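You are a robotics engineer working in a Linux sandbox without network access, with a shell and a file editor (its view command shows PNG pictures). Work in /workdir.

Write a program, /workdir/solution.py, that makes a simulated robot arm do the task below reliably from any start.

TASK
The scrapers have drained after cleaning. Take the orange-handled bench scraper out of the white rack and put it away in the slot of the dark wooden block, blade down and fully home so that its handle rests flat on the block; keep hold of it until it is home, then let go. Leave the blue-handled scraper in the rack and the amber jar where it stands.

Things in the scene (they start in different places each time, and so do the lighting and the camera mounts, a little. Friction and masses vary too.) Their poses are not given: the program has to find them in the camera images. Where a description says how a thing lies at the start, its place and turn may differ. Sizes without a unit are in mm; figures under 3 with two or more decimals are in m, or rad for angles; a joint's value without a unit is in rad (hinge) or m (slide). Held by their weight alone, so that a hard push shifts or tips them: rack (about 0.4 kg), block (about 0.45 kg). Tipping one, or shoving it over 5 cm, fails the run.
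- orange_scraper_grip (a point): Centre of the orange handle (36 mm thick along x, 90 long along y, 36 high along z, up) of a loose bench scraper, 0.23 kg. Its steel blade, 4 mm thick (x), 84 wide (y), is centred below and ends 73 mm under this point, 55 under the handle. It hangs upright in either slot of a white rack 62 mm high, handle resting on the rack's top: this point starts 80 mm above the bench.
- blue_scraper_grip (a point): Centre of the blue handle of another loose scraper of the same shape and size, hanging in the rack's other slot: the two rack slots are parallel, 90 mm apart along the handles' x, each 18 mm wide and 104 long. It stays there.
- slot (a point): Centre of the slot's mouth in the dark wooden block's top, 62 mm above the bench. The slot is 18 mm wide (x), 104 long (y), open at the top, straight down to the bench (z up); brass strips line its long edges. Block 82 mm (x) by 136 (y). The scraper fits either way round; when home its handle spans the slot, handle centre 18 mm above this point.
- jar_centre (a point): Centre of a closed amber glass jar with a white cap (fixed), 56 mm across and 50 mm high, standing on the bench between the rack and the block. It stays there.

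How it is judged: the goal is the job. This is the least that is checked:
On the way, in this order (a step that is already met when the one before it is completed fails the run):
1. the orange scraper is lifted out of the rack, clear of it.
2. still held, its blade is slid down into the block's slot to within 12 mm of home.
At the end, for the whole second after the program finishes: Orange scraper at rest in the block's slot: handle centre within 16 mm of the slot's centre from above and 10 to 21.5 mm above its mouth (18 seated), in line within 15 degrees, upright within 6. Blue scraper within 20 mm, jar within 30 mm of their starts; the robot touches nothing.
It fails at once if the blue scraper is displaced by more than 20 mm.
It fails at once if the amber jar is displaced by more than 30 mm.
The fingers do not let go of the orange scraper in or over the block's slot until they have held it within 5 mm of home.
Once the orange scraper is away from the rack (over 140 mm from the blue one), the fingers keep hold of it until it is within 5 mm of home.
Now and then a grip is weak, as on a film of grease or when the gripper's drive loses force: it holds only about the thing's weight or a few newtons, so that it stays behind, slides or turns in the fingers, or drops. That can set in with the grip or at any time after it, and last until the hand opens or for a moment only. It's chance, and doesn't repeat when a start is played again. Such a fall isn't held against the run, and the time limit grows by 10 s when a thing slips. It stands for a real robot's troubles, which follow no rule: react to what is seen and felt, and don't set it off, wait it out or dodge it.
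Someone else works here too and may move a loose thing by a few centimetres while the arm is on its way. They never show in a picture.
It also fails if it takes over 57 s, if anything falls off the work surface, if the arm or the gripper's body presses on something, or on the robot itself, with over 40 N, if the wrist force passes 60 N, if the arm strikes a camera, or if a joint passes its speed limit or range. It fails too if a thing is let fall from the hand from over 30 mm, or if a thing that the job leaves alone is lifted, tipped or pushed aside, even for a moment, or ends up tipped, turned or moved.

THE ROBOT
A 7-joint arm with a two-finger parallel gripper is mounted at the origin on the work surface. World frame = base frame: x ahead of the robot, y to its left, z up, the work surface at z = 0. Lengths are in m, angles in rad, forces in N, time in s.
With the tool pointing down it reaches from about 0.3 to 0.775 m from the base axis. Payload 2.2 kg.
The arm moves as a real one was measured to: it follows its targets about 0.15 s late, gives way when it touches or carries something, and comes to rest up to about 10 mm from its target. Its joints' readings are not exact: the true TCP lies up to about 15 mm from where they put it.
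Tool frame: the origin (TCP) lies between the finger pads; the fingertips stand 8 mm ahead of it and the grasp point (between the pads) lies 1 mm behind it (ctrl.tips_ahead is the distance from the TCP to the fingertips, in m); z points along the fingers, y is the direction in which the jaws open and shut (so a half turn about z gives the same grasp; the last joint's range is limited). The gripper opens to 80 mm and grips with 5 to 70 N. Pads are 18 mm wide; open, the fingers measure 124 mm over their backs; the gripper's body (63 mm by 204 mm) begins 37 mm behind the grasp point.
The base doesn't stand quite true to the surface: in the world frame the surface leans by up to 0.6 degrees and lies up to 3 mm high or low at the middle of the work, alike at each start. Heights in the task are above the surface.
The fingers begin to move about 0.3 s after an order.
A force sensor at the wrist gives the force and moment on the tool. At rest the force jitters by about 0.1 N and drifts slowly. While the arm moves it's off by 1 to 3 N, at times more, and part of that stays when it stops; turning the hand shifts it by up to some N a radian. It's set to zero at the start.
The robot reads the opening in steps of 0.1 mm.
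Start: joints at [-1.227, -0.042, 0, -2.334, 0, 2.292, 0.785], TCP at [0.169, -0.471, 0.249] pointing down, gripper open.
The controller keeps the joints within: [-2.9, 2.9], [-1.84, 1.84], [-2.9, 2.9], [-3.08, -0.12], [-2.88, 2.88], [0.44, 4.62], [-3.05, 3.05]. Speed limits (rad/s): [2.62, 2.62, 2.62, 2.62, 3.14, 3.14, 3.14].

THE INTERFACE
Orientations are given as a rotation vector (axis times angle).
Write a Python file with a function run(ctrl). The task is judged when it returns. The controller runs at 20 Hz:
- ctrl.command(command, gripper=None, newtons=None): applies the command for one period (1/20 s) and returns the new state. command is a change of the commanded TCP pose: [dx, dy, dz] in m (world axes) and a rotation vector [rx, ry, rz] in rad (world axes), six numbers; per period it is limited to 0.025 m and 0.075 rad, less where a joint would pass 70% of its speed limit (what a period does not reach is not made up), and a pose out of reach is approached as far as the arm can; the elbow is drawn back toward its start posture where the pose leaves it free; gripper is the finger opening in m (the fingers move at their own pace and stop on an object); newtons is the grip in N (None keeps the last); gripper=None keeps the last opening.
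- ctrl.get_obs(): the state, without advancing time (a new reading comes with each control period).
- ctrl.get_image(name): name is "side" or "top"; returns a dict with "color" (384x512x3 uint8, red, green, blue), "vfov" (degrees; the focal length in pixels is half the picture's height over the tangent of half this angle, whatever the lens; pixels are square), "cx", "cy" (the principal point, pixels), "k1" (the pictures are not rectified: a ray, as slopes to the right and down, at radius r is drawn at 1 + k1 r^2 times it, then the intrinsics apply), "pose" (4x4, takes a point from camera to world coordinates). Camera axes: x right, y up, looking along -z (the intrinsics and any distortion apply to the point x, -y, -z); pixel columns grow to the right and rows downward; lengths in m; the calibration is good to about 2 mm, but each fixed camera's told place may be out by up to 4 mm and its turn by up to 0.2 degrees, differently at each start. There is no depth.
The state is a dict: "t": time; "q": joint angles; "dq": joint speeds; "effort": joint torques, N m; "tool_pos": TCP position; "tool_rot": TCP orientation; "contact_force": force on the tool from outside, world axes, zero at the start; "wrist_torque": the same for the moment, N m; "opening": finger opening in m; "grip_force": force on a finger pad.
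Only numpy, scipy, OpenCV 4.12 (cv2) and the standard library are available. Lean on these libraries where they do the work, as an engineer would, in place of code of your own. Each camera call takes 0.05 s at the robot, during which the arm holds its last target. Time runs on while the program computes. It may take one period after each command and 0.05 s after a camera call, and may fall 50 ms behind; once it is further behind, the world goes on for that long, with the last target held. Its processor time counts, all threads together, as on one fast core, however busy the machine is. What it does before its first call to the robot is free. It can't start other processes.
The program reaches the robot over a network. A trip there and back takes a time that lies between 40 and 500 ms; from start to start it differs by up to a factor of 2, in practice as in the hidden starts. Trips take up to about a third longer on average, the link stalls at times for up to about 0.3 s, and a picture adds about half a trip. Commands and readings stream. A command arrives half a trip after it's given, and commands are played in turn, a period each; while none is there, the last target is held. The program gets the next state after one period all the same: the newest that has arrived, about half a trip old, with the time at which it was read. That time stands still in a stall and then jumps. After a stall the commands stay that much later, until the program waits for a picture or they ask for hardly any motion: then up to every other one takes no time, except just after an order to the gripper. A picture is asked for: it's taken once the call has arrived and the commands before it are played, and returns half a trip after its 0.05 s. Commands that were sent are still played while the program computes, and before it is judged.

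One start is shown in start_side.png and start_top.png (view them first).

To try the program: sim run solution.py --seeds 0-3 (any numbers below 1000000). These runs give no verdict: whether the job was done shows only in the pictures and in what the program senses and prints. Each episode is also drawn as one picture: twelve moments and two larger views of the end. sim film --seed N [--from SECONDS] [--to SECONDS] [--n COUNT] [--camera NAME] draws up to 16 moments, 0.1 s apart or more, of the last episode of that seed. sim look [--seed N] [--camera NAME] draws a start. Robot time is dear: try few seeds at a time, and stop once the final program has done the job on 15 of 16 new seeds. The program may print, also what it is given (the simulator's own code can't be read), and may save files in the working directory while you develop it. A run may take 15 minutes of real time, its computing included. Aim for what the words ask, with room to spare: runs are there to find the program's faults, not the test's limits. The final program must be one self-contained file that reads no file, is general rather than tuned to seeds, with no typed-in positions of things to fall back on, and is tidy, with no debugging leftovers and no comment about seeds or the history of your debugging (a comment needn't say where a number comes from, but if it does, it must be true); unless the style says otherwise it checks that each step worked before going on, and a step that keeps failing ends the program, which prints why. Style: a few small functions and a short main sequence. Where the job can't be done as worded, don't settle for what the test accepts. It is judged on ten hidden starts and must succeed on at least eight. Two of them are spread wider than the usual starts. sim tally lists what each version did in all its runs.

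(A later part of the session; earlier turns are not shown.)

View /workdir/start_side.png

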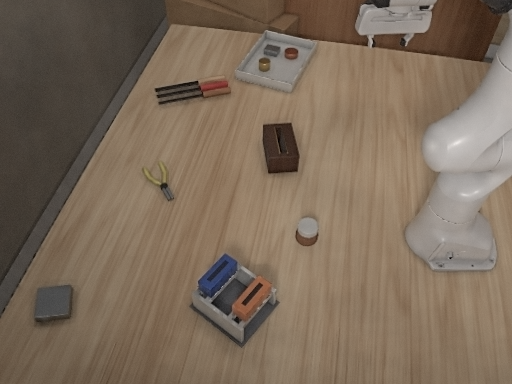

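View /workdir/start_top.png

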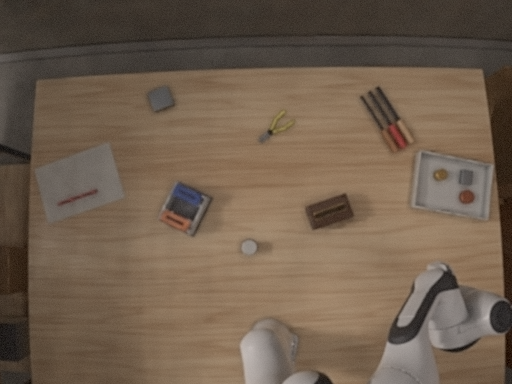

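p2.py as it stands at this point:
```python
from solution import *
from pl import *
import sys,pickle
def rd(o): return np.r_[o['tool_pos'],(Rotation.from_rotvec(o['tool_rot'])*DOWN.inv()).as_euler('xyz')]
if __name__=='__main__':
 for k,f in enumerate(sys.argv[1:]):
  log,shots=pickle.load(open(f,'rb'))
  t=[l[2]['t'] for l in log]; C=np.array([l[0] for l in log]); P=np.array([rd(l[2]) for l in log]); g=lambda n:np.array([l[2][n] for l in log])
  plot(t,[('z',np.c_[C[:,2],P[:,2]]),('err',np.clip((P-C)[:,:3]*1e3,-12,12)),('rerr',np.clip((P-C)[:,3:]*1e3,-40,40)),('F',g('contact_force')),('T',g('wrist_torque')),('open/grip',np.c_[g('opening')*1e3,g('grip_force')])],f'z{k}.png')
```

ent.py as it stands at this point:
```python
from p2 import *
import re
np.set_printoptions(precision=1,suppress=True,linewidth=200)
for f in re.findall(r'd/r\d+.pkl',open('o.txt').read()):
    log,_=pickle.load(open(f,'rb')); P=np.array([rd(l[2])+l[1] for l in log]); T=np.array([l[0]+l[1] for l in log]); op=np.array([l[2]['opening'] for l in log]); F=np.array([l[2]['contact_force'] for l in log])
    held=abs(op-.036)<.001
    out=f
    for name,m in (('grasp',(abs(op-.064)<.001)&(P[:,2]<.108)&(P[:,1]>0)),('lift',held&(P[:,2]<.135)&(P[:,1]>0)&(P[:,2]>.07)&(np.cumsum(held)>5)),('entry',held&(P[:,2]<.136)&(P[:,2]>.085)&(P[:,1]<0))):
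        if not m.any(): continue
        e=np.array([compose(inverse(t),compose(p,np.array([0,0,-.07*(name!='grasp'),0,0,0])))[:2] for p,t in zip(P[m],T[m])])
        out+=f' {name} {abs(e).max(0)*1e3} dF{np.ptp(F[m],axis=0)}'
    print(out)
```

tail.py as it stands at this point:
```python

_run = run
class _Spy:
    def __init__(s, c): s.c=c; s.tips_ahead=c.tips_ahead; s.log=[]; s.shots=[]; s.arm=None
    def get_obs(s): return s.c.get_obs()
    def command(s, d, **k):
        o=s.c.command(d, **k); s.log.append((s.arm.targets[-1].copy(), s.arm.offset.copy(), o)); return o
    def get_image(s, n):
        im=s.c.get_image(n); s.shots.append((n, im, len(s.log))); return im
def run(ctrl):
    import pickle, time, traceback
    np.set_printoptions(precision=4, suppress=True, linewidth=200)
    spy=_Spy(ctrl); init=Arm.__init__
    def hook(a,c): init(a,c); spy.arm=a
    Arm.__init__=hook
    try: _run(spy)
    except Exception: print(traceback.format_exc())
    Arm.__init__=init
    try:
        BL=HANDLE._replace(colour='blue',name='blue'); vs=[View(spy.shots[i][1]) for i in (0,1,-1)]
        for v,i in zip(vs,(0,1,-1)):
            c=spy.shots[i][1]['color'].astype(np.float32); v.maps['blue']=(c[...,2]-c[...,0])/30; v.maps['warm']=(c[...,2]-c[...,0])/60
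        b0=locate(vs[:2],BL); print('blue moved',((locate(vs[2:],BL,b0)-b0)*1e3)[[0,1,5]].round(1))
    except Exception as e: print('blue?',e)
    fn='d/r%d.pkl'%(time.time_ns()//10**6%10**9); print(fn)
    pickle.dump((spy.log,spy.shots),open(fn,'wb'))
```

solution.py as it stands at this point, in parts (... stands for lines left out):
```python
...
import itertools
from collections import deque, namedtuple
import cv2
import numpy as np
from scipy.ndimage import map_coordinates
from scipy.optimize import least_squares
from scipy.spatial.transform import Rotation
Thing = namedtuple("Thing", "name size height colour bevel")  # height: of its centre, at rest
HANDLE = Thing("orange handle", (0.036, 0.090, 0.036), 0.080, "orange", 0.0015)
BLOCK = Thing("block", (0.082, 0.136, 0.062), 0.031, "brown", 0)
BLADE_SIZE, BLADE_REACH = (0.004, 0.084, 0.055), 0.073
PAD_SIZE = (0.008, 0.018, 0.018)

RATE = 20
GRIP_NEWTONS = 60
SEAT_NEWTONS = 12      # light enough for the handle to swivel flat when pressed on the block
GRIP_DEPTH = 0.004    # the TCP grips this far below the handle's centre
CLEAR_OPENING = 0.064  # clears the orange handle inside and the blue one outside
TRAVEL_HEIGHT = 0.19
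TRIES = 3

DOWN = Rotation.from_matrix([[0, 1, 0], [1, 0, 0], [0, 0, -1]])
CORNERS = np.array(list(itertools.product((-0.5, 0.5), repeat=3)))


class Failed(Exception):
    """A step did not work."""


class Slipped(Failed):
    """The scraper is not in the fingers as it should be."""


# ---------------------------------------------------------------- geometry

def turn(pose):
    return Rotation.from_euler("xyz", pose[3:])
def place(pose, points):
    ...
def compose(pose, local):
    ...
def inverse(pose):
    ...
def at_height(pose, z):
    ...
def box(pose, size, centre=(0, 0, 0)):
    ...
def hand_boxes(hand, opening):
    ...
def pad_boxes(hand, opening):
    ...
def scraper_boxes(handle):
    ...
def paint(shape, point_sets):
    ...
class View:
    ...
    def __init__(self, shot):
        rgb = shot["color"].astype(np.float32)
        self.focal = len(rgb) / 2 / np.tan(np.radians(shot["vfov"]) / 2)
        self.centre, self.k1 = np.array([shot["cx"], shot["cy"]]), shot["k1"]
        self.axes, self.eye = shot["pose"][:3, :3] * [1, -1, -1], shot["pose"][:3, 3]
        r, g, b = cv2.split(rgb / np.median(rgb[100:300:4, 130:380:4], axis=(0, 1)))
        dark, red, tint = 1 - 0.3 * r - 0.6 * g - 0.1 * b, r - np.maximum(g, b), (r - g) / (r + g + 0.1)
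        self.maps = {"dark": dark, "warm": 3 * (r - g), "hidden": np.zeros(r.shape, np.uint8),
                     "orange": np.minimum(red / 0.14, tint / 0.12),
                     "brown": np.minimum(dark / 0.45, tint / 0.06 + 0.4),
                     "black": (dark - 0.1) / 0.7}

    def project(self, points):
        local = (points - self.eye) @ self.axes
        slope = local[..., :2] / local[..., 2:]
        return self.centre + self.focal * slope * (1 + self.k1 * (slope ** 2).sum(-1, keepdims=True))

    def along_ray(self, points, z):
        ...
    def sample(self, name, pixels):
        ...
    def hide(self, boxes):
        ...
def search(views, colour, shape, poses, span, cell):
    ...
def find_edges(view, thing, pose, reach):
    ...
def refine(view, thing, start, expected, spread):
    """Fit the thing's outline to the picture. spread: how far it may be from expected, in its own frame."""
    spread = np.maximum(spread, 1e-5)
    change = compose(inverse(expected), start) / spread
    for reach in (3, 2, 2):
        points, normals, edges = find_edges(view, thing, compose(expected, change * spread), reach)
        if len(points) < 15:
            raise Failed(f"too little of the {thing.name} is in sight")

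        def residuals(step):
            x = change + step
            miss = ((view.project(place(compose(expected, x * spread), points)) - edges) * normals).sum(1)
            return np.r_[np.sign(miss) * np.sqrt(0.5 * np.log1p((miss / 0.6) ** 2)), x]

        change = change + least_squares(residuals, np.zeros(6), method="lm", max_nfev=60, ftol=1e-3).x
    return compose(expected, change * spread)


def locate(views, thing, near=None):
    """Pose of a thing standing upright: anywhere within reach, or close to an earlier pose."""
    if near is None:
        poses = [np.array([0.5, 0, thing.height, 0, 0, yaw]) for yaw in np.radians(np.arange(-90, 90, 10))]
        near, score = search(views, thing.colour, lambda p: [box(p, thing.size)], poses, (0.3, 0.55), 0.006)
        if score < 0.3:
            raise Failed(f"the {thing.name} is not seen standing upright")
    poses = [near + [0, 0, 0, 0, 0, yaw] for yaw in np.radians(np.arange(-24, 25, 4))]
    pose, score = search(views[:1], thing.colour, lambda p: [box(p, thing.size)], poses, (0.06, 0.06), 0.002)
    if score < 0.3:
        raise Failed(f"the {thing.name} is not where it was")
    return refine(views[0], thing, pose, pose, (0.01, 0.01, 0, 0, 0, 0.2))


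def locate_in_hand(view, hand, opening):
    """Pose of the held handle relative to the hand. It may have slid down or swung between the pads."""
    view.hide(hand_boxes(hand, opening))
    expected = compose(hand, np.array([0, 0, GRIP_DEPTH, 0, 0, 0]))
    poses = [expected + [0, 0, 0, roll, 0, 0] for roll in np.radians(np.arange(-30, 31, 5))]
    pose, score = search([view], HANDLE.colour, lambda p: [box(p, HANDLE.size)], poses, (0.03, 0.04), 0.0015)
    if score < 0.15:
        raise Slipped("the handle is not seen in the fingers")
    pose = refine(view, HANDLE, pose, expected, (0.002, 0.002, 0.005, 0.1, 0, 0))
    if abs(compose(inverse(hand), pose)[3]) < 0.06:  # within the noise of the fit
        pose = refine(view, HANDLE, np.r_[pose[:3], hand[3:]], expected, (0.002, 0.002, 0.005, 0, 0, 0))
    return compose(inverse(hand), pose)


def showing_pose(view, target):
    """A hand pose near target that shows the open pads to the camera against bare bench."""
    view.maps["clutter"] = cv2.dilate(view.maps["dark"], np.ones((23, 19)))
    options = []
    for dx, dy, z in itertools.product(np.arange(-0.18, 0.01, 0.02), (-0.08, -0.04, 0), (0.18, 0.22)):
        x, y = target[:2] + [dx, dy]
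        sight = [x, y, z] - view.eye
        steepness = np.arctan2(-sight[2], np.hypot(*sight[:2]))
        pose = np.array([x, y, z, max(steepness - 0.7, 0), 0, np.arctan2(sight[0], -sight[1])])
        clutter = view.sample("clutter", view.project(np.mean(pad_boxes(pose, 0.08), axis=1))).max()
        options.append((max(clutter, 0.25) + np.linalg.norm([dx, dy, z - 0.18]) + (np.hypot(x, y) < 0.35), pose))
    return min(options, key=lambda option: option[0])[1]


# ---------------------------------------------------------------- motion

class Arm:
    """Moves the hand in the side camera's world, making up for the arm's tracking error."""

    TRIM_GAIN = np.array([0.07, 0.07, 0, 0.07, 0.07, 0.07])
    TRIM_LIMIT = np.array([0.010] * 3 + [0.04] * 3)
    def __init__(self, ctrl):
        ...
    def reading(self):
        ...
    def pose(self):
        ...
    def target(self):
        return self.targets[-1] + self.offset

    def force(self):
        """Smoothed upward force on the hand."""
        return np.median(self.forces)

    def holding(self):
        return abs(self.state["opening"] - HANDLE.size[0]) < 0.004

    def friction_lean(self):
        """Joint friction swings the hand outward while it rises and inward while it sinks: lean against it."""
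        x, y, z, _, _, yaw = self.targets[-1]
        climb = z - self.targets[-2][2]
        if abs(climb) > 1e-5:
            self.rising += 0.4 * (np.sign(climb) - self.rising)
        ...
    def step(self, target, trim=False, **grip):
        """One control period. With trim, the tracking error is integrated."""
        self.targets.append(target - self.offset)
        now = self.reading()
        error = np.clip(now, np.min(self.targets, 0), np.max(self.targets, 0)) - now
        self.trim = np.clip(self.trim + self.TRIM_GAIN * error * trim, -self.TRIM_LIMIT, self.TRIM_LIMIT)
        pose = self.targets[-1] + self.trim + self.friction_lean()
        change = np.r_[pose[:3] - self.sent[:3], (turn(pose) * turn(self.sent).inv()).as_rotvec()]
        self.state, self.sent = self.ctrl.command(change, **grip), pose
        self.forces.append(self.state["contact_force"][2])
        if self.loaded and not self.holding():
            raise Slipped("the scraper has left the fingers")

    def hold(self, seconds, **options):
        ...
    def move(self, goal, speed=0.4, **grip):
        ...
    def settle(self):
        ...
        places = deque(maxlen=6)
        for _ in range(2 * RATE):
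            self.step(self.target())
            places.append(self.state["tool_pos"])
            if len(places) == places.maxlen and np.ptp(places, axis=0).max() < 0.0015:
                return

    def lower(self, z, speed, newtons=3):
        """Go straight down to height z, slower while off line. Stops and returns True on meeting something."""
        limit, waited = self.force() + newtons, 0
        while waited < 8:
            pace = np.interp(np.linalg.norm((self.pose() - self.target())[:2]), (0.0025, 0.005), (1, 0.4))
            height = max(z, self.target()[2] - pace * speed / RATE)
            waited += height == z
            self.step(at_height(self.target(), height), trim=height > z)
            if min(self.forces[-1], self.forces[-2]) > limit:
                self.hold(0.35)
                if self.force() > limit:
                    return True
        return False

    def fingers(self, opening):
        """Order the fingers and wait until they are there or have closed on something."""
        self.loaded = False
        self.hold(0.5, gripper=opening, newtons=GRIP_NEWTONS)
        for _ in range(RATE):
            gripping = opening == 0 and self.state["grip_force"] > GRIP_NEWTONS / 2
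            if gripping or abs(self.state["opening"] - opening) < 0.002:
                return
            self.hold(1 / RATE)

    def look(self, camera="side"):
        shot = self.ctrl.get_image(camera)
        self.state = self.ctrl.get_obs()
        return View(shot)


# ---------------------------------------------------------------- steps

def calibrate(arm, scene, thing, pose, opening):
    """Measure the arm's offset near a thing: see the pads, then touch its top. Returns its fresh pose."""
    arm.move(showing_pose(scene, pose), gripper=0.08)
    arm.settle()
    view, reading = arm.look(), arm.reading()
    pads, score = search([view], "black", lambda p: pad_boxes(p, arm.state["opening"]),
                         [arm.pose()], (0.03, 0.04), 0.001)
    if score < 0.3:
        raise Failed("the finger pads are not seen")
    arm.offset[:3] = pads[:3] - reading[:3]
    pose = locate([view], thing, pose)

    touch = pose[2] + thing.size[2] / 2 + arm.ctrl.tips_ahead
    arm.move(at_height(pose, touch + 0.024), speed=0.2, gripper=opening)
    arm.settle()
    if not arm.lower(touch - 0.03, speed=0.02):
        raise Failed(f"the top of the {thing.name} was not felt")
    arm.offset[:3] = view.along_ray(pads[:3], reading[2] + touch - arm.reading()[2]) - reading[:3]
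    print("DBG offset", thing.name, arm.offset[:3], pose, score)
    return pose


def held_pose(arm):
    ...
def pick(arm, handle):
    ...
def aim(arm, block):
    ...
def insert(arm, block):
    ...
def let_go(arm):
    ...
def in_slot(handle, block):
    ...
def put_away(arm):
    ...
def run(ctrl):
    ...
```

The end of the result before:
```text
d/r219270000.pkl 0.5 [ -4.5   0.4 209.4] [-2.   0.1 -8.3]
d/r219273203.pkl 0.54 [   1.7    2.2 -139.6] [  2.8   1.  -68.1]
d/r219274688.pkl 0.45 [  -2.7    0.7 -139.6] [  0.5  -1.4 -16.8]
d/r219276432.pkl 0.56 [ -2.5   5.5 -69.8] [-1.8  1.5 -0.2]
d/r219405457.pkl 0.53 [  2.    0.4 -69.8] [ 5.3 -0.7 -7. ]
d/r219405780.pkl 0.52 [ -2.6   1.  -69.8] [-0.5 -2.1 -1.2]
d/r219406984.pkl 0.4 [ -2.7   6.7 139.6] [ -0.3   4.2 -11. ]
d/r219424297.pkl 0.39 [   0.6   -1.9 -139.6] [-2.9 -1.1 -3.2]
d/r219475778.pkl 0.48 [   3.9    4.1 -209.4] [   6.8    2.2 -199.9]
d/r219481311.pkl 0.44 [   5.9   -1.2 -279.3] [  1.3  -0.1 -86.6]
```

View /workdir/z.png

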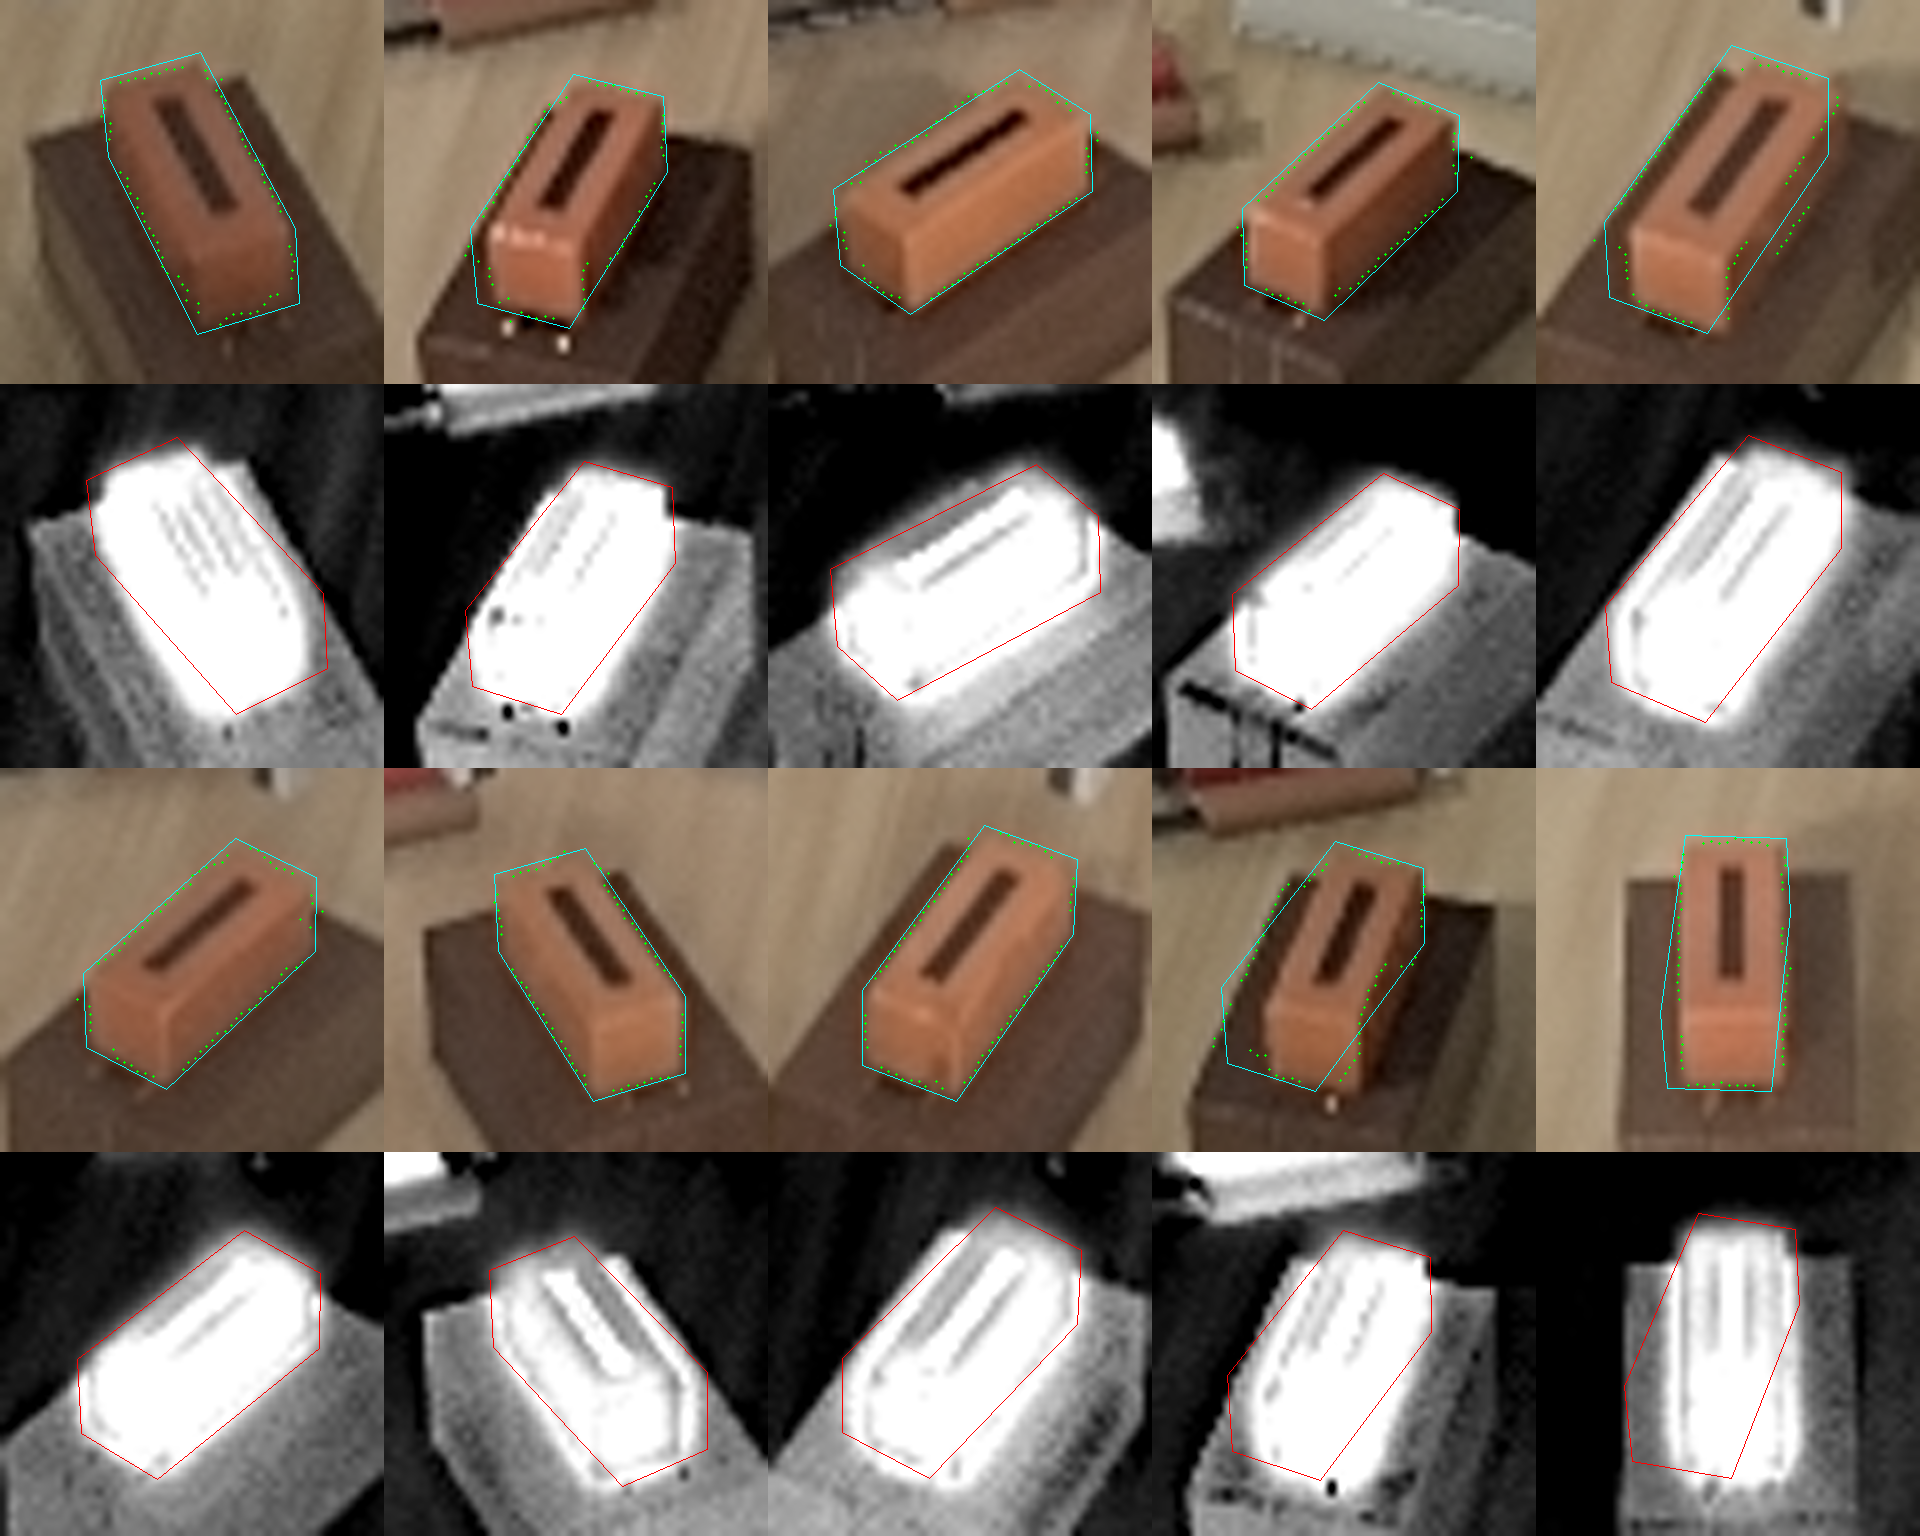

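```bash
cd /workdir; cat > t4.py <<'E'
from p2 import *
import solution as S,glob
cv2.setNumThreads(1)
np.set_printoptions(precision=1,suppress=True,linewidth=220)
fs=sorted(glob.glob('d/r2192*.pkl')+glob.glob('d/r2194*.pkl')); DATA=[pickle.load(open(f,'rb')) for f in fs]
def mk(sh,fn):
    v=View(sh); rgb=sh['color'].astype(np.float32); r,g,b=cv2.split(rgb/np.median(rgb[100:300:4,130:380:4],axis=(0,1))); v.maps['orange']=fn(r,g,b); return v
s0=S.search; SC=[]
def spy(*a): r=s0(*a); SC.append(r[1]); return r
S.search=spy
for name,fn in dict(a=lambda r,g,b:(r-np.maximum(g,b)-.06)/.15, b=lambda r,g,b:np.minimum((r-np.maximum(g,b)-.04)/.14,(r-.4)/.35), c=lambda r,g,b:np.minimum((r-g-2*np.maximum(b-g-.05,0)-.04)/.14,(r-.4)/.35)).items():
  print(name)
  for log,shots in DATA:
    SC.clear(); locate([mk(shots[0][1],fn),mk(shots[1][1],fn)],HANDLE); out=''
    for n,im,i in shots[4:-1][:2]+shots[-2:-1]:
        tg,off,o=log[i]; out+=str(locate_in_hand(mk(im,fn),rd(o)+off,.036)[:4]*1e3)
    near=at_height(rd(o)+off,.08)*[1,1,1,0,0,1]
    p=locate([mk(shots[-1][1],fn)],HANDLE,near); print(np.array(SC)*10,out,compose(inverse(near),p)[[0,1,5]]*1e3)
E
OMP_NUM_THREADS=1 python3 t4.py
```

```text
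a
[5.  5.7 2.1 3.5 3.3 6.8] [-2.5 -1.1  0.7 -0. ][ 0.1 -0.5  6.4  0. ][-1.6 -0.2  7.8  0. ] [-1.9  0.1 -9.2]
[6.3 7.3 3.5 4.1 4.4 7.3] [-0.9 -0.4  3.4  0. ][ 0.3 -0.2  6.2  0. ][-0.4 -0.4  4.9  0. ] [  2.9   0.9 -61.3]
[6.2 7.1 3.5 3.5 3.4 6.9] [-1.1 -0.3  3.7 -0. ][-0.9 -1.6  6.6 -0. ][-1.4 -2.2  6.5 -0. ] [  0.5  -1.4 -12.4]
[5.5 6.9 2.7 4.  4.1 7.4] [-1.8 -0.6  5.7  0. ][-1.2 -0.7  2.9 -0. ][-0.5 -0.3  3.4 -0. ] [-1.8  1.8 -2.1]
[5.9 7.5 3.6 3.7 3.5 6.8] [-0.9 -0.5  5.3  0. ][-0.4 -0.3  3.5  0. ][ 0.5 -0.2  5.5  0. ] [  5.2  -0.7 -10.9]
[6.2 6.8 3.  3.8 3.7 7.1] [-2.4 -1.   0.4 -0. ][-0.7 -0.5  3.7  0. ][-0.7 -0.7  4.6 -0. ] [-0.5 -2.2 -1.2]
[5.7 6.4 3.1 3.6 3.5 5.7] [-1.6  0.2  0.7 -0. ][-1.4  0.8  2.1 -0. ][-1.3  0.9  1.5 -0. ] [ -0.3   4.1 -12.5]
[5.2 6.5 2.4 4.  3.5 6.3] [ 0.   0.4  2.2 -0. ][-0.5 -0.2  3.6 -0. ][-1.9 -1.9  8.8  0. ] [-2.9 -1.2 -3.1]
[6.3 7.2 3.3 4.1 4.6 6.6] [-0.6  0.   2.8 -0. ][ 0.8  0.4  2.4 -0. ][-0.3  0.3  1.4 -0. ] [-1.1  3.3 -1. ]
[5.6 7.1 2.6 5.  4.8 7. ] [-0.9 -0.4  2.4  0. ][0.1 0.  4.5 0. ][-0.3 -0.2  5.2  0. ] [ -0.6  -0.1 -13.5]
b
[5.4 6.3 2.3 3.8 3.  6.6] [-2.5 -1.1  0.7 -0. ][ 0.2 -0.5  6.6  0. ][-1.6 -0.2  7.9  0. ] [-2.   0.1 -9.4]
[6.5 7.5 3.5 3.9 3.5 6.9] [-0.9 -0.4  3.4  0. ][ 0.1 -0.3  6.1  0. ][-0.4 -0.4  5.   0. ] [  2.8   1.  -67.2]
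[6.3 7.2 3.5 3.7 3.1 6.7] [-1.1 -0.3  3.7 -0. ][-0.9 -1.6  6.9 -0. ][-1.3 -2.1  6.5 -0. ] [  0.4  -1.5 -15. ]
[5.5 6.9 2.  3.9 3.4 6.5] [-1.8 -0.6  5.7  0. ][-1.1 -0.7  2.9 -0. ][-0.6 -0.3  3.4 -0. ] [-1.7  1.7 -5.1]
[6.1 7.6 3.7 3.9 3.1 6.6] [-0.9 -0.5  5.3  0. ][-0.5 -0.3  3.6  0. ][ 0.3 -0.3  5.3  0. ] [  5.2  -0.6 -10.6]
[6.8 7.5 3.3 4.  3.8 6.9] [-2.4 -0.9  0.2 -0. ][-0.6 -0.5  3.6  0. ][-0.7 -0.7  4.6 -0. ] [-0.5 -2.2 -1.7]
[6.1 6.8 3.3 4.2 3.6 5.8] [-1.6  0.2  0.7 -0. ][-1.4  0.8  2.1 -0. ][-1.4  1.   1.5 -0. ] [ -0.3   4.1 -12.4]
[5.7 7.1 2.9 4.2 3.2 6. ] [ 0.   0.4  2.1 -0. ][-0.6 -0.3  3.6 -0. ][-1.9 -1.9  8.8  0. ] [-2.9 -1.4 -1.3]
[5.7 6.6 3.3 4.2 3.9 6.6] [-0.6  0.   2.8 -0. ][ 0.9  0.4  2.4 -0. ][-0.3  0.3  1.3 -0. ] [  9.9   2.6 -25.9]
[5.9 7.5 2.8 5.3 4.8 6.4] [-0.9 -0.4  2.4  0. ][0.2 0.  4.5 0. ][-0.3 -0.2  5.2  0. ] [ -0.6  -0.2 -14.1]
c
[5.9 6.8 2.5 3.9 3.  6.6] [-2.5 -1.1  0.7 -0. ][ 0.2 -0.5  6.5  0. ][-1.6 -0.2  7.9  0. ] [-2.   0.1 -9.4]
[6.7 7.7 3.6 3.8 3.5 6.9] [-0.9 -0.4  3.4  0. ][ 0.1 -0.3  6.1  0. ][-0.4 -0.4  5.   0. ] [  2.8   1.  -67.2]
[6.4 7.3 3.6 3.7 3.1 6.7] [-1.  -0.2  3.7 -0. ][-0.9 -1.6  6.9 -0. ][-1.3 -2.1  6.5 -0. ] [  0.4  -1.5 -15. ]
[5.7 7.  2.1 3.9 3.4 6.5] [-1.8 -0.6  5.7  0. ][-1.1 -0.7  2.9 -0. ][-0.5 -0.3  3.4 -0. ] [-1.7  1.7 -5.1]
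[6.3 7.7 3.7 3.9 3.  6.7] [-0.9 -0.5  5.3  0. ][-0.5 -0.3  3.6  0. ][ 0.7 -0.1  5.6  0. ] [  5.2  -0.6 -10.6]
[6.9 7.6 3.4 3.9 3.7 6.9] [-2.4 -0.9  0.2 -0. ][-0.6 -0.5  3.6  0. ][-0.7 -0.7  4.6 -0. ] [-0.5 -2.2 -1.7]
[6.1 6.9 3.3 4.2 3.5 5.8] [-1.6  0.2  0.7 -0. ][-1.4  0.8  2.1 -0. ][-1.4  1.   1.5 -0. ] [ -0.3   4.1 -12.4]
[5.8 7.2 3.  4.3 3.  6. ] [ 0.   0.4  2.2 -0. ][-0.6 -0.3  3.6 -0. ][-1.8 -1.9  8.9  0. ] [-2.9 -1.4 -1.3]
[5.9 6.7 3.3 4.2 3.9 6.6] [-0.6  0.   2.8 -0. ][ 0.9  0.4  2.4 -0. ][-0.3  0.3  1.3 -0. ] [  9.9   2.6 -25.9]
[6.1 7.9 2.9 5.5 4.5 6.3] [-0.9 -0.5  2.4  0. ][0.2 0.  4.5 0. ][-0.5 -0.2  5.2  0. ] [ -0.6  -0.2 -14.1]
```

```bash
cd /workdir; python3 - <<'E'
s=open('solution.py').read()
def rep(a,b):
    global s
    assert s.count(a)==1,a
    s=s.replace(a,b)
def between(a,b,c):
    global s
    i=s.index(a); j=s.index(b,i) if b else len(s); s=s[:i]+c+s[j:]
between('        dark, red, tint =','    def project','''        dark, tint = 1 - 0.3 * r - 0.6 * g - 0.1 * b, (r - g) / (r + g + 0.1)
        self.maps = {"dark": dark, "warm": 3 * (r - g), "hidden": np.zeros(r.shape, np.uint8),
                     "orange": (r - np.maximum(g, b) - 0.05) / 0.15,  # these three reach about 1 on their colour
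                     "brown": np.minimum(dark / 0.45, tint / 0.06 + 0.4),
                     "black": (dark - 0.1) / 0.7}

''')
rep('''            raise Failed(f"too little of the {thing.name} is in sight")
''','''            break
''')
rep("if score < 0.3:\n            raise Failed(f\"the {thing.name} is not seen standing upright\")","if score < 0.25:\n            raise Failed(f\"the {thing.name} is not seen standing upright\")")
rep("if score < 0.3:\n        raise Failed(f\"the {thing.name} is not where it was\")","if score < 0.25:\n        raise Failed(f\"the {thing.name} is not seen where it should be\")")
between("def locate_in_hand","# ---------------------------------------------------------------- motion",'''def locate_in_hand(view, hand, opening):
    """Pose of the held handle relative to the hand. It may have slid down or swung between the pads."""
    view.hide(hand_boxes(hand, opening))
    expected = compose(hand, GRIPPED)
    poses = [expected + [0, 0, 0, roll, 0, 0] for roll in np.radians(np.arange(-30, 31, 5))]
    pose, score = search([view], HANDLE.colour, lambda p: [box(p, HANDLE.size)], poses, (0.03, 0.04), 0.0015)
    if score < 0.1:  # hidden by the arm
        return GRIPPED
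    pose = refine(view, HANDLE, pose, expected, (0.002, 0.002, 0.007, 0.1, 0, 0))
    if abs(compose(inverse(hand), pose)[3]) < 0.06:  # a swing this small is noise in the fit
        pose = refine(view, HANDLE, np.r_[pose[:3], hand[3:]], expected, (0.002, 0.002, 0.007, 0, 0, 0))
    return compose(inverse(hand), pose)


def showing_poses(view, target):
    """Hand poses near target that show the open pads to the camera, those against bare bench first."""
    view.maps["clutter"] = cv2.dilate(view.maps["dark"], np.ones((23, 19)))
    options = []
    for dx, dy, z in itertools.product(np.arange(-0.18, 0.01, 0.02), (-0.08, -0.04, 0), (0.18, 0.22)):
        spot = np.array([target[0] + dx, target[1] + dy, z])
        sight = spot - view.eye
        steepness = np.arctan2(-sight[2], np.hypot(*sight[:2]))
        pose = np.r_[spot, max(steepness - 0.7, 0), 0, np.arctan2(sight[0], -sight[1])]
        clutter = view.sample("clutter", view.project(np.mean(pad_boxes(pose, 0.08), axis=1))).max()
        awkward = not 0.35 < np.hypot(*spot[:2]) < 0.74
        options.append((max(clutter, 0.25) + np.linalg.norm([dx, dy, z - 0.18]) + awkward, pose))
    return [pose for _, pose in sorted(options, key=lambda option: option[0])]


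''')
rep("GRIP_DEPTH = 0.004    # the TCP grips this far below the handle's centre\n","GRIPPED = np.array([0, 0, 0.004, 0, 0, 0])  # the handle's pose in the hand: a little above the TCP\n")
rep("SEAT_NEWTONS = 12      #","SEAT_NEWTONS = 12  #")
rep('''class Slipped(Failed):
    """The scraper is not in the fingers as it should be."""''','''class Slipped(Failed):
    """The hold on the scraper is lost or no good, and nothing hangs in the fingers."""''')
rep('''    def holding(self):
        return abs(self.state["opening"] - HANDLE.size[0]) < 0.004

''','''    def gripping(self):
        return self.state["grip_force"] > GRIP_NEWTONS / 2

''')
rep("if self.loaded and not self.holding():",'if self.loaded and abs(self.state["opening"] - HANDLE.size[0]) > 0.004:')
rep('''            gripping = opening == 0 and self.state["grip_force"] > GRIP_NEWTONS / 2
            if gripping or abs(''','''            if (opening == 0 and self.gripping()) or abs(''')
rep('''    def lower(self, z''','''    def go(self, goal, speed=0.4, **grip):
        """Move, come to rest, and make up any way that the controller's limits cut off."""
        for _ in range(TRIES):
            self.move(goal, speed, **grip)
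            self.settle()
            short = self.pose() - goal
            if (abs(short) < [0.02] * 3 + [0.1] * 3).all():
                return
            self.sent = self.sent + short
            self.targets.append(self.targets[-1] + short)
        raise Failed("the arm does not reach its target")

    def lower(self, z''')
between("def calibrate(",None,'''def survey(arm):
    """Find the orange handle and the block. Returns the side view and their poses."""
    for tries_left in reversed(range(TRIES)):
        views = [arm.look("side"), arm.look("top")]
        try:
            return views[0], locate(views, HANDLE), locate(views, BLOCK)
        except Failed:
            if not tries_left:
                raise


def calibrate(arm, scene, thing, pose, opening):
    """Measure the arm's offset near a thing: see the pads, then touch its top. Returns the thing's fresh pose."""
    for spot in showing_poses(scene, pose)[:TRIES]:
        arm.move(at_height(arm.target(), max(arm.target()[2], 0.15)))
        arm.go(spot, gripper=0.08)
        view, reading = arm.look(), arm.reading()
        pads, score = search([view], "black", lambda p: pad_boxes(p, arm.state["opening"]),
                             [arm.pose()], (0.03, 0.04), 0.001)
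        if score < 0.25:
            continue
        arm.offset[:3] = pads[:3] - reading[:3]
        pose = locate([view], thing, pose)
        touch = pose[2] + thing.size[2] / 2 + arm.ctrl.tips_ahead
        arm.go(at_height(pose, touch + 0.024), speed=0.2, gripper=opening)
        if arm.lower(touch - 0.03, speed=0.02):
            arm.offset[:3] = view.along_ray(pads[:3], reading[2] + touch - arm.reading()[2]) - reading[:3]
            return pose
    raise Failed(f"the pads were not seen, or the top of the {thing.name} was not felt")


def look_at_grip(arm):
    """Returns a view with hand and scraper left out, and the held handle's pose in the hand."""
    view, hand, opening = arm.look(), arm.pose(), arm.state["opening"]
    grip = locate_in_hand(view, hand, opening)
    return view.hide(hand_boxes(hand, opening) + scraper_boxes(compose(hand, grip))), grip


def pick(arm, handle):
    """Grip the handle and lift it out, checking that it comes along while the blade is still in its slot."""
    depth = handle[2] - GRIPPED[2]
    arm.move(at_height(handle, handle[2] + 0.045), speed=0.2)
    arm.fingers(CLEAR_OPENING)
    if arm.lower(depth, speed=0.04, newtons=4):
        raise Slipped("the fingers met something on the way down")
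    arm.fingers(0)
    if not arm.gripping():
        raise Slipped("the fingers do not grip")
    arm.loaded = True
    arm.go(at_height(handle, depth + 0.03), speed=0.07)
    _, grip = look_at_grip(arm)
    if grip[2] < GRIPPED[2] - 0.008 or abs(grip[3]) > 0.1 or not arm.gripping():
        arm.lower(depth, speed=0.04)
        raise Slipped("the grip is weak")
    arm.move(at_height(handle, TRAVEL_HEIGHT), speed=0.13)


def aim(arm, block):
    """Line the blade up over the slot as both are seen now. Returns the block's pose and the hand's when home."""
    for _ in range(TRIES):
        view, grip = look_at_grip(arm)
        block = locate([view], BLOCK, block)
        home = compose(at_height(block, HANDLE.height), inverse(grip))
        change = home - arm.target()
        arm.move(at_height(home, home[2] + BLADE_SIZE[2] + 0.035), speed=0.1)
        if np.linalg.norm(change[:2]) < 0.008 and abs(change[3]) < 0.1:
            break
        arm.settle()
    return block, home


def in_slot(handle, slot):
    return (abs(compose(inverse(slot), handle)[:2]) < [0.012, 0.015]).all()


def insert(arm, block):
    """Slide the blade into the slot until the handle is felt and seen to rest on the block."""
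    for _ in range(TRIES):
        block, home = aim(arm, block)
        if arm.lower(home[2] - 0.03, speed=0.03) and arm.pose()[2] < home[2] + 0.025:
            arm.hold(0.6, newtons=SEAT_NEWTONS)
            _, grip = look_at_grip(arm)
            handle = compose(arm.pose(), grip)
            if in_slot(handle, block) and handle[2] < HANDLE.height + 0.004 and abs(handle[3]) < 0.09:
                return block
        print("The scraper did not go home; lifting it to aim again.")
        arm.go(at_height(arm.target(), TRAVEL_HEIGHT), speed=0.12, newtons=GRIP_NEWTONS)
    raise Failed("the scraper does not go home in the slot")


def let_go(arm, slot):
    """Stop pressing, open the fingers and rise clear. Returns the pose of the handle, left standing in slot."""
    arm.loaded = False
    arm.move(at_height(arm.target(), max(arm.target()[2], arm.pose()[2] - 0.003)))
    arm.fingers(CLEAR_OPENING)
    arm.go(at_height(arm.target(), TRAVEL_HEIGHT), speed=0.2)
    handle = locate([arm.look()], HANDLE, at_height(slot, HANDLE.height))
    if not in_slot(handle, slot):
        raise Failed("the scraper is not standing in a slot, and can't be picked up blade down")
    return handle


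def put_away(arm):
    scene, handle, block = survey(arm)
    block = calibrate(arm, scene, BLOCK, block, opening=0.026)  # the fingers straddle the slot
    block_offset = arm.offset.copy()
    rack_slot = handle = calibrate(arm, scene, HANDLE, handle, opening=0)
    rack_offset = arm.offset.copy()
    for _ in range(TRIES):
        try:
            arm.offset = block_offset if in_slot(handle, block) else rack_offset
            pick(arm, handle)
            arm.offset = block_offset
            arm.go(at_height(block, TRAVEL_HEIGHT), speed=0.3)
            block = insert(arm, block)
            return let_go(arm, block)
        except Slipped as why:
            print(f"Taking hold again: {why}.")
            handle = let_go(arm, min(rack_slot, block, key=lambda p: np.linalg.norm((p - arm.pose())[:2])))
    raise Failed("the scraper keeps slipping")


def run(ctrl):
    try:
        put_away(Arm(ctrl))
        print("The orange scraper is home in the block.")
    except Failed as why:
        print(f"Stopped: {why}.")
''')
rep("        arm.move(at_height(arm.target(), max(arm.target()[2], 0.15)))\n","        if arm.target()[2] < 0.15:\n            arm.move(at_height(arm.target(), 0.15))\n")
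open('solution.py','w').write(s)
t=open('tail.py').read()
t=t.replace("_run = run\n",'''_run = run
_ARM=[None]
def _wrap(name,fmt):
    f=globals()[name]
    def g(*a,**k):
        r=f(*a,**k); A=_ARM[0]; print('  %.1f'%A.state['t'],name,fmt(A,a,r)); return r
    globals()[name]=g
_mm=lambda x:(np.array(x)*1e3).round(1)
_wrap('calibrate',lambda A,a,r:(_mm(A.offset[:3]),_mm(r[[0,1,5]])))
_wrap('look_at_grip',lambda A,a,r:f"{_mm(r[1][:4])} handle z {_mm(compose(A.pose(),r[1])[2])} F {A.force():.1f} grip {A.state['grip_force']:.0f}")
_wrap('let_go',lambda A,a,r:_mm(compose(inverse(a[1]),r)[[0,1,5]]))
FAULT=None
''').replace("spy.arm=a","spy.arm=a; _ARM[0]=a")
t=t.replace("        o=s.c.command(d, **k);","        if FAULT: k=FAULT(s,k)\n        o=s.c.command(d, **k);")
open('tail.py','w').write(t)
E
cat solution.py tail.py > dev.py; sim run dev.py --seeds 13-20 > o.txt; grep -v drawn o.txt; python3 ent.py
```

```text
seed 13: ran (36.1 s, 0.72 s of it while the program computed)
  peaks (forces smoothed over 0.04 s; joint_speed as a share of its limit): {'wrist_N': 14.33, 'joint_speed': 0.55}; upsets: ['block was moved 32 mm at 2.8 s']
  printed:
      8.5 calibrate (array([-4.4,  7.1, -3.4]), array([ 455.3, -198.4,   28.5]))
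      15.5 calibrate (array([-5.9,  1.4, -9. ]), array([ 564.8,  262.1, -262.9]))
      21.1 look_at_grip [-2.  -0.6  0.7  0. ] handle z 100.1 F -3.2 grip 60
      26.1 look_at_grip [ 0.  -0.   4.4 -0. ] handle z 189.2 F -3.0 grip 60
      31.4 look_at_grip [-0.6 -0.1  5.4  0. ] handle z 81.3 F 13.6 grip 12
      34.5 let_go [  1.8  -1.5 -21.8]
    The orange scraper is home in the block.
    blue moved [-0.1 -0.1  1. ]
    d/r219747022.pkl
seed 14: ran (35.22 s, 0.81 s of it while the program computed)
  peaks (forces smoothed over 0.04 s; joint_speed as a share of its limit): {'wrist_N': 15.04, 'joint_speed': 0.29}
  printed:
      8.6 calibrate (array([ 0.8,  6.9, -6.2]), array([ 686.4, -181.9, -315.6]))
      15.0 calibrate (array([-1.8,  1.6, -9.7]), array([646.6, 256.4, 380.4]))
      20.7 look_at_grip [-1.  -0.3  3.2 -0. ] handle z 104.3 F -1.6 grip 60
      25.0 look_at_grip [-1.2 -1.1  3.9  0. ] handle z 190.7 F -2.0 grip 60
      30.6 look_at_grip [-1.4 -1.2  4.3  0. ] handle z 79.9 F 13.9 grip 12
      33.7 let_go [-1.1  0.1 -2.3]
    The orange scraper is home in the block.
    blue moved [ 0.  -0.1  2. ]
    d/r219745910.pkl
seed 15: ran (39.3 s, 0.69 s of it while the program computed)
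  peaks (forces smoothed over 0.04 s; joint_speed as a share of its limit): {'wrist_N': 15.41, 'joint_speed': 0.67}
  printed:
      8.8 calibrate (array([-5.2, 10.6, -4.4]), array([ 549.1, -249.6, -129.9]))
      16.9 calibrate (array([-6.7,  1.7, -8.8]), array([ 466.7,  313.2, -464.3]))
      22.8 look_at_grip [-0.8 -0.1  0.8  0. ] handle z 102.1 F -2.4 grip 60
      28.3 look_at_grip [-1.4 -0.2  0.8  0. ] handle z 187.4 F -2.4 grip 60
      34.0 look_at_grip [ 0.3  0.2  2.8 -0. ] handle z 80.0 F 14.2 grip 12
      37.7 let_go [ 8.6  1.3 20.5]
    The orange scraper is home in the block.
    blue moved [-0.1  0.   4.7]
    d/r219752907.pkl
seed 16: ran (36.18 s, 0.7 s of it while the program computed)
  peaks (forces smoothed over 0.04 s; joint_speed as a share of its limit): {'wrist_N': 14.77, 'joint_speed': 0.49}; upsets: ['block was moved 20 mm at 3.1 s']
  printed:
      8.6 calibrate (array([ 1.3,  1.2, -5.3]), array([ 579.4, -130.5,  198.5]))
      15.3 calibrate (array([-0.6, -3.2, -9.2]), array([ 583.3,  252.8, -131.3]))
      21.5 look_at_grip [-0.4 -0.3  0.6 -0. ] handle z 101.2 F -2.4 grip 60
      25.8 look_at_grip [-0.6  0.3 -1.7 -0. ] handle z 186.0 F -2.1 grip 60
      31.4 look_at_grip [-0.7  0.2  3.5 -0. ] handle z 79.3 F 13.8 grip 12
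      34.6 let_go [  1.1   0.6 -11.9]
    The orange scraper is home in the block.
    blue moved [-0.1  0.2  0.5]
    d/r219748261.pkl
seed 17: ran (33.86 s, 0.72 s of it while the program computed)
  peaks (forces smoothed over 0.04 s; joint_speed as a share of its limit): {'wrist_N': 14.56, 'joint_speed': 0.62}
  printed:
      8.2 calibrate (array([-1.4,  0.5, -4.5]), array([ 550.4, -219. ,   90.7]))
      14.5 calibrate (array([-3.1, -2.2, -6.6]), array([ 468.6,  161.7, -118. ]))
      19.9 look_at_grip [-1.1 -0.1  1.9 -0. ] handle z 102.6 F -2.7 grip 60
      23.9 look_at_grip [ 1.6  0.4  1.2 -0. ] handle z 186.7 F -2.6 grip 60
      29.3 look_at_grip [ 0.3  0.3  1.5 -0. ] handle z 78.5 F 10.8 grip 12
      32.2 let_go [-1.4  1.9  3.6]
    The orange scraper is home in the block.
    blue moved [-0.1  0.2 -2.6]
    d/r219802215.pkl
seed 18: ran (35.9 s, 0.84 s of it while the program computed)
  peaks (forces smoothed over 0.04 s; joint_speed as a share of its limit): {'wrist_N': 10.72, 'joint_speed': 0.4}; upsets: ['block was moved 35 mm at 3.6 s']
  printed:
      8.7 calibrate (array([-3. , 10.6, -6. ]), array([ 645.7, -116.2,  283.3]))
      16.1 calibrate (array([-3.8,  3.7, -8.9]), array([ 512.9,  293. , -414.6]))
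      21.8 look_at_grip [-1.2 -0.   1.1  0. ] handle z 101.9 F -1.9 grip 60
      26.0 look_at_grip [-1.   0.4 -1.5 -0. ] handle z 185.3 F -1.8 grip 60
      31.4 look_at_grip [ 0.2 -0.3  7.9  0. ] handle z 78.0 F 7.0 grip 13
    Stopped: the scraper is not standing in a slot, and can't be picked up blade down.
    blue moved [-0.   0.1  0.7]
    d/r219814339.pkl
seed 19: ran (35.36 s, 0.78 s of it while the program computed)
  peaks (forces smoothed over 0.04 s; joint_speed as a share of its limit): {'wrist_N': 11.3, 'joint_speed': 0.53}
  printed:
      8.5 calibrate (array([ 5.6,  4.3, -5.8]), array([ 679.9, -230.5,  -81.1]))
      15.3 calibrate (array([ 1.7, -0.1, -9.2]), array([ 615.6,  251.5, -443. ]))
      21.0 look_at_grip [-1.7 -0.5 -0.  -0. ] handle z 100.3 F -2.9 grip 60
      25.6 look_at_grip [-1.3 -0.5  2.3  0. ] handle z 188.7 F -2.3 grip 60
      30.9 look_at_grip [-0.7 -0.6  6.9  0. ] handle z 76.9 F 7.1 grip 16
    Stopped: the scraper is not standing in a slot, and can't be picked up blade down.
    blue moved [0.1 0.3 1.5]
    d/r219816274.pkl
seed 20: ran (34.63 s, 0.7 s of it while the program computed)
  peaks (forces smoothed over 0.04 s; joint_speed as a share of its limit): {'wrist_N': 22.56, 'joint_speed': 0.53}; upsets: ['block was moved 26 mm at 2.4 s']
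  printed:
      8.0 calibrate (array([ 1.4,  1.4, -3.1]), array([ 424.2, -178.5,  380.3]))
      14.6 calibrate (array([-1.2, -3.9, -8.6]), array([437.5, 312. ,  66.8]))
      20.1 look_at_grip [-1.3  0.8  1.5  0. ] handle z 101.7 F -2.7 grip 60
      24.7 look_at_grip [-0.4  0.4 -0.7 -0. ] handle z 187.1 F -2.8 grip 60
      30.1 look_at_grip [-1.2  0.6  1.1 -0. ] handle z 80.9 F 14.3 grip 12
      33.1 let_go [ -0.3  -0.1 -14.2]
    The orange scraper is home in the block.
    blue moved [-0.1 -0.1  4.8]
    d/r219808236.pkl
8 run
d/r219747022.pkl grasp [0.5 0.4] dF[1.7 1.7 1.6] lift [3.6 1.9] dF[3.1 2.  5. ] entry [1.  0.7] dF[1.1 1.4 1.5]
d/r219745910.pkl grasp [0.5 0.4] dF[1.6 1.5 1.1] lift [4.3 0.4] dF[2.  1.8 3.9] entry [1.4 0.6] dF[1.8 1.  1.3]
d/r219752907.pkl grasp [0.8 0.4] dF[1.8 0.8 1.1] lift [3.1 2.8] dF[1.1 1.6 3.8] entry [1.6 1. ] dF[1.3 1.3 1.4]
d/r219748261.pkl grasp [0.8 0.9] dF[1.4 0.7 1.5] lift [3.3 1.2] dF[2.3 1.3 3.4] entry [5.  5.1] dF[1.5 1.2 2.2]
d/r219802215.pkl grasp [2.6 1.5] dF[1.2 1.1 1.1] lift [3.  1.4] dF[1.3 1.5 4.8] entry [36.  11.3] dF[1.5 1.6 3.8]
d/r219814339.pkl grasp [0.6 0.7] dF[1.3 1.5 1.4] lift [3.1 3.2] dF[2.4 2.3 3.4] entry [8.8 4.7] dF[1.6 1.4 2.4]
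d/r219816274.pkl grasp [0.8 0.7] dF[1.3 1.4 1.1] lift [3.7 2.9] dF[2.3 1.4 4.1] entry [1.3 7.3] dF[1.6 1.5 1.3]
d/r219808236.pkl grasp [0.5 0.8] dF[1.2 1.3 1.2] lift [3.2 2.5] dF[2.9 1.7 5.4] entry [0.7 2. ] dF[2.2 1.4 2.8]
```

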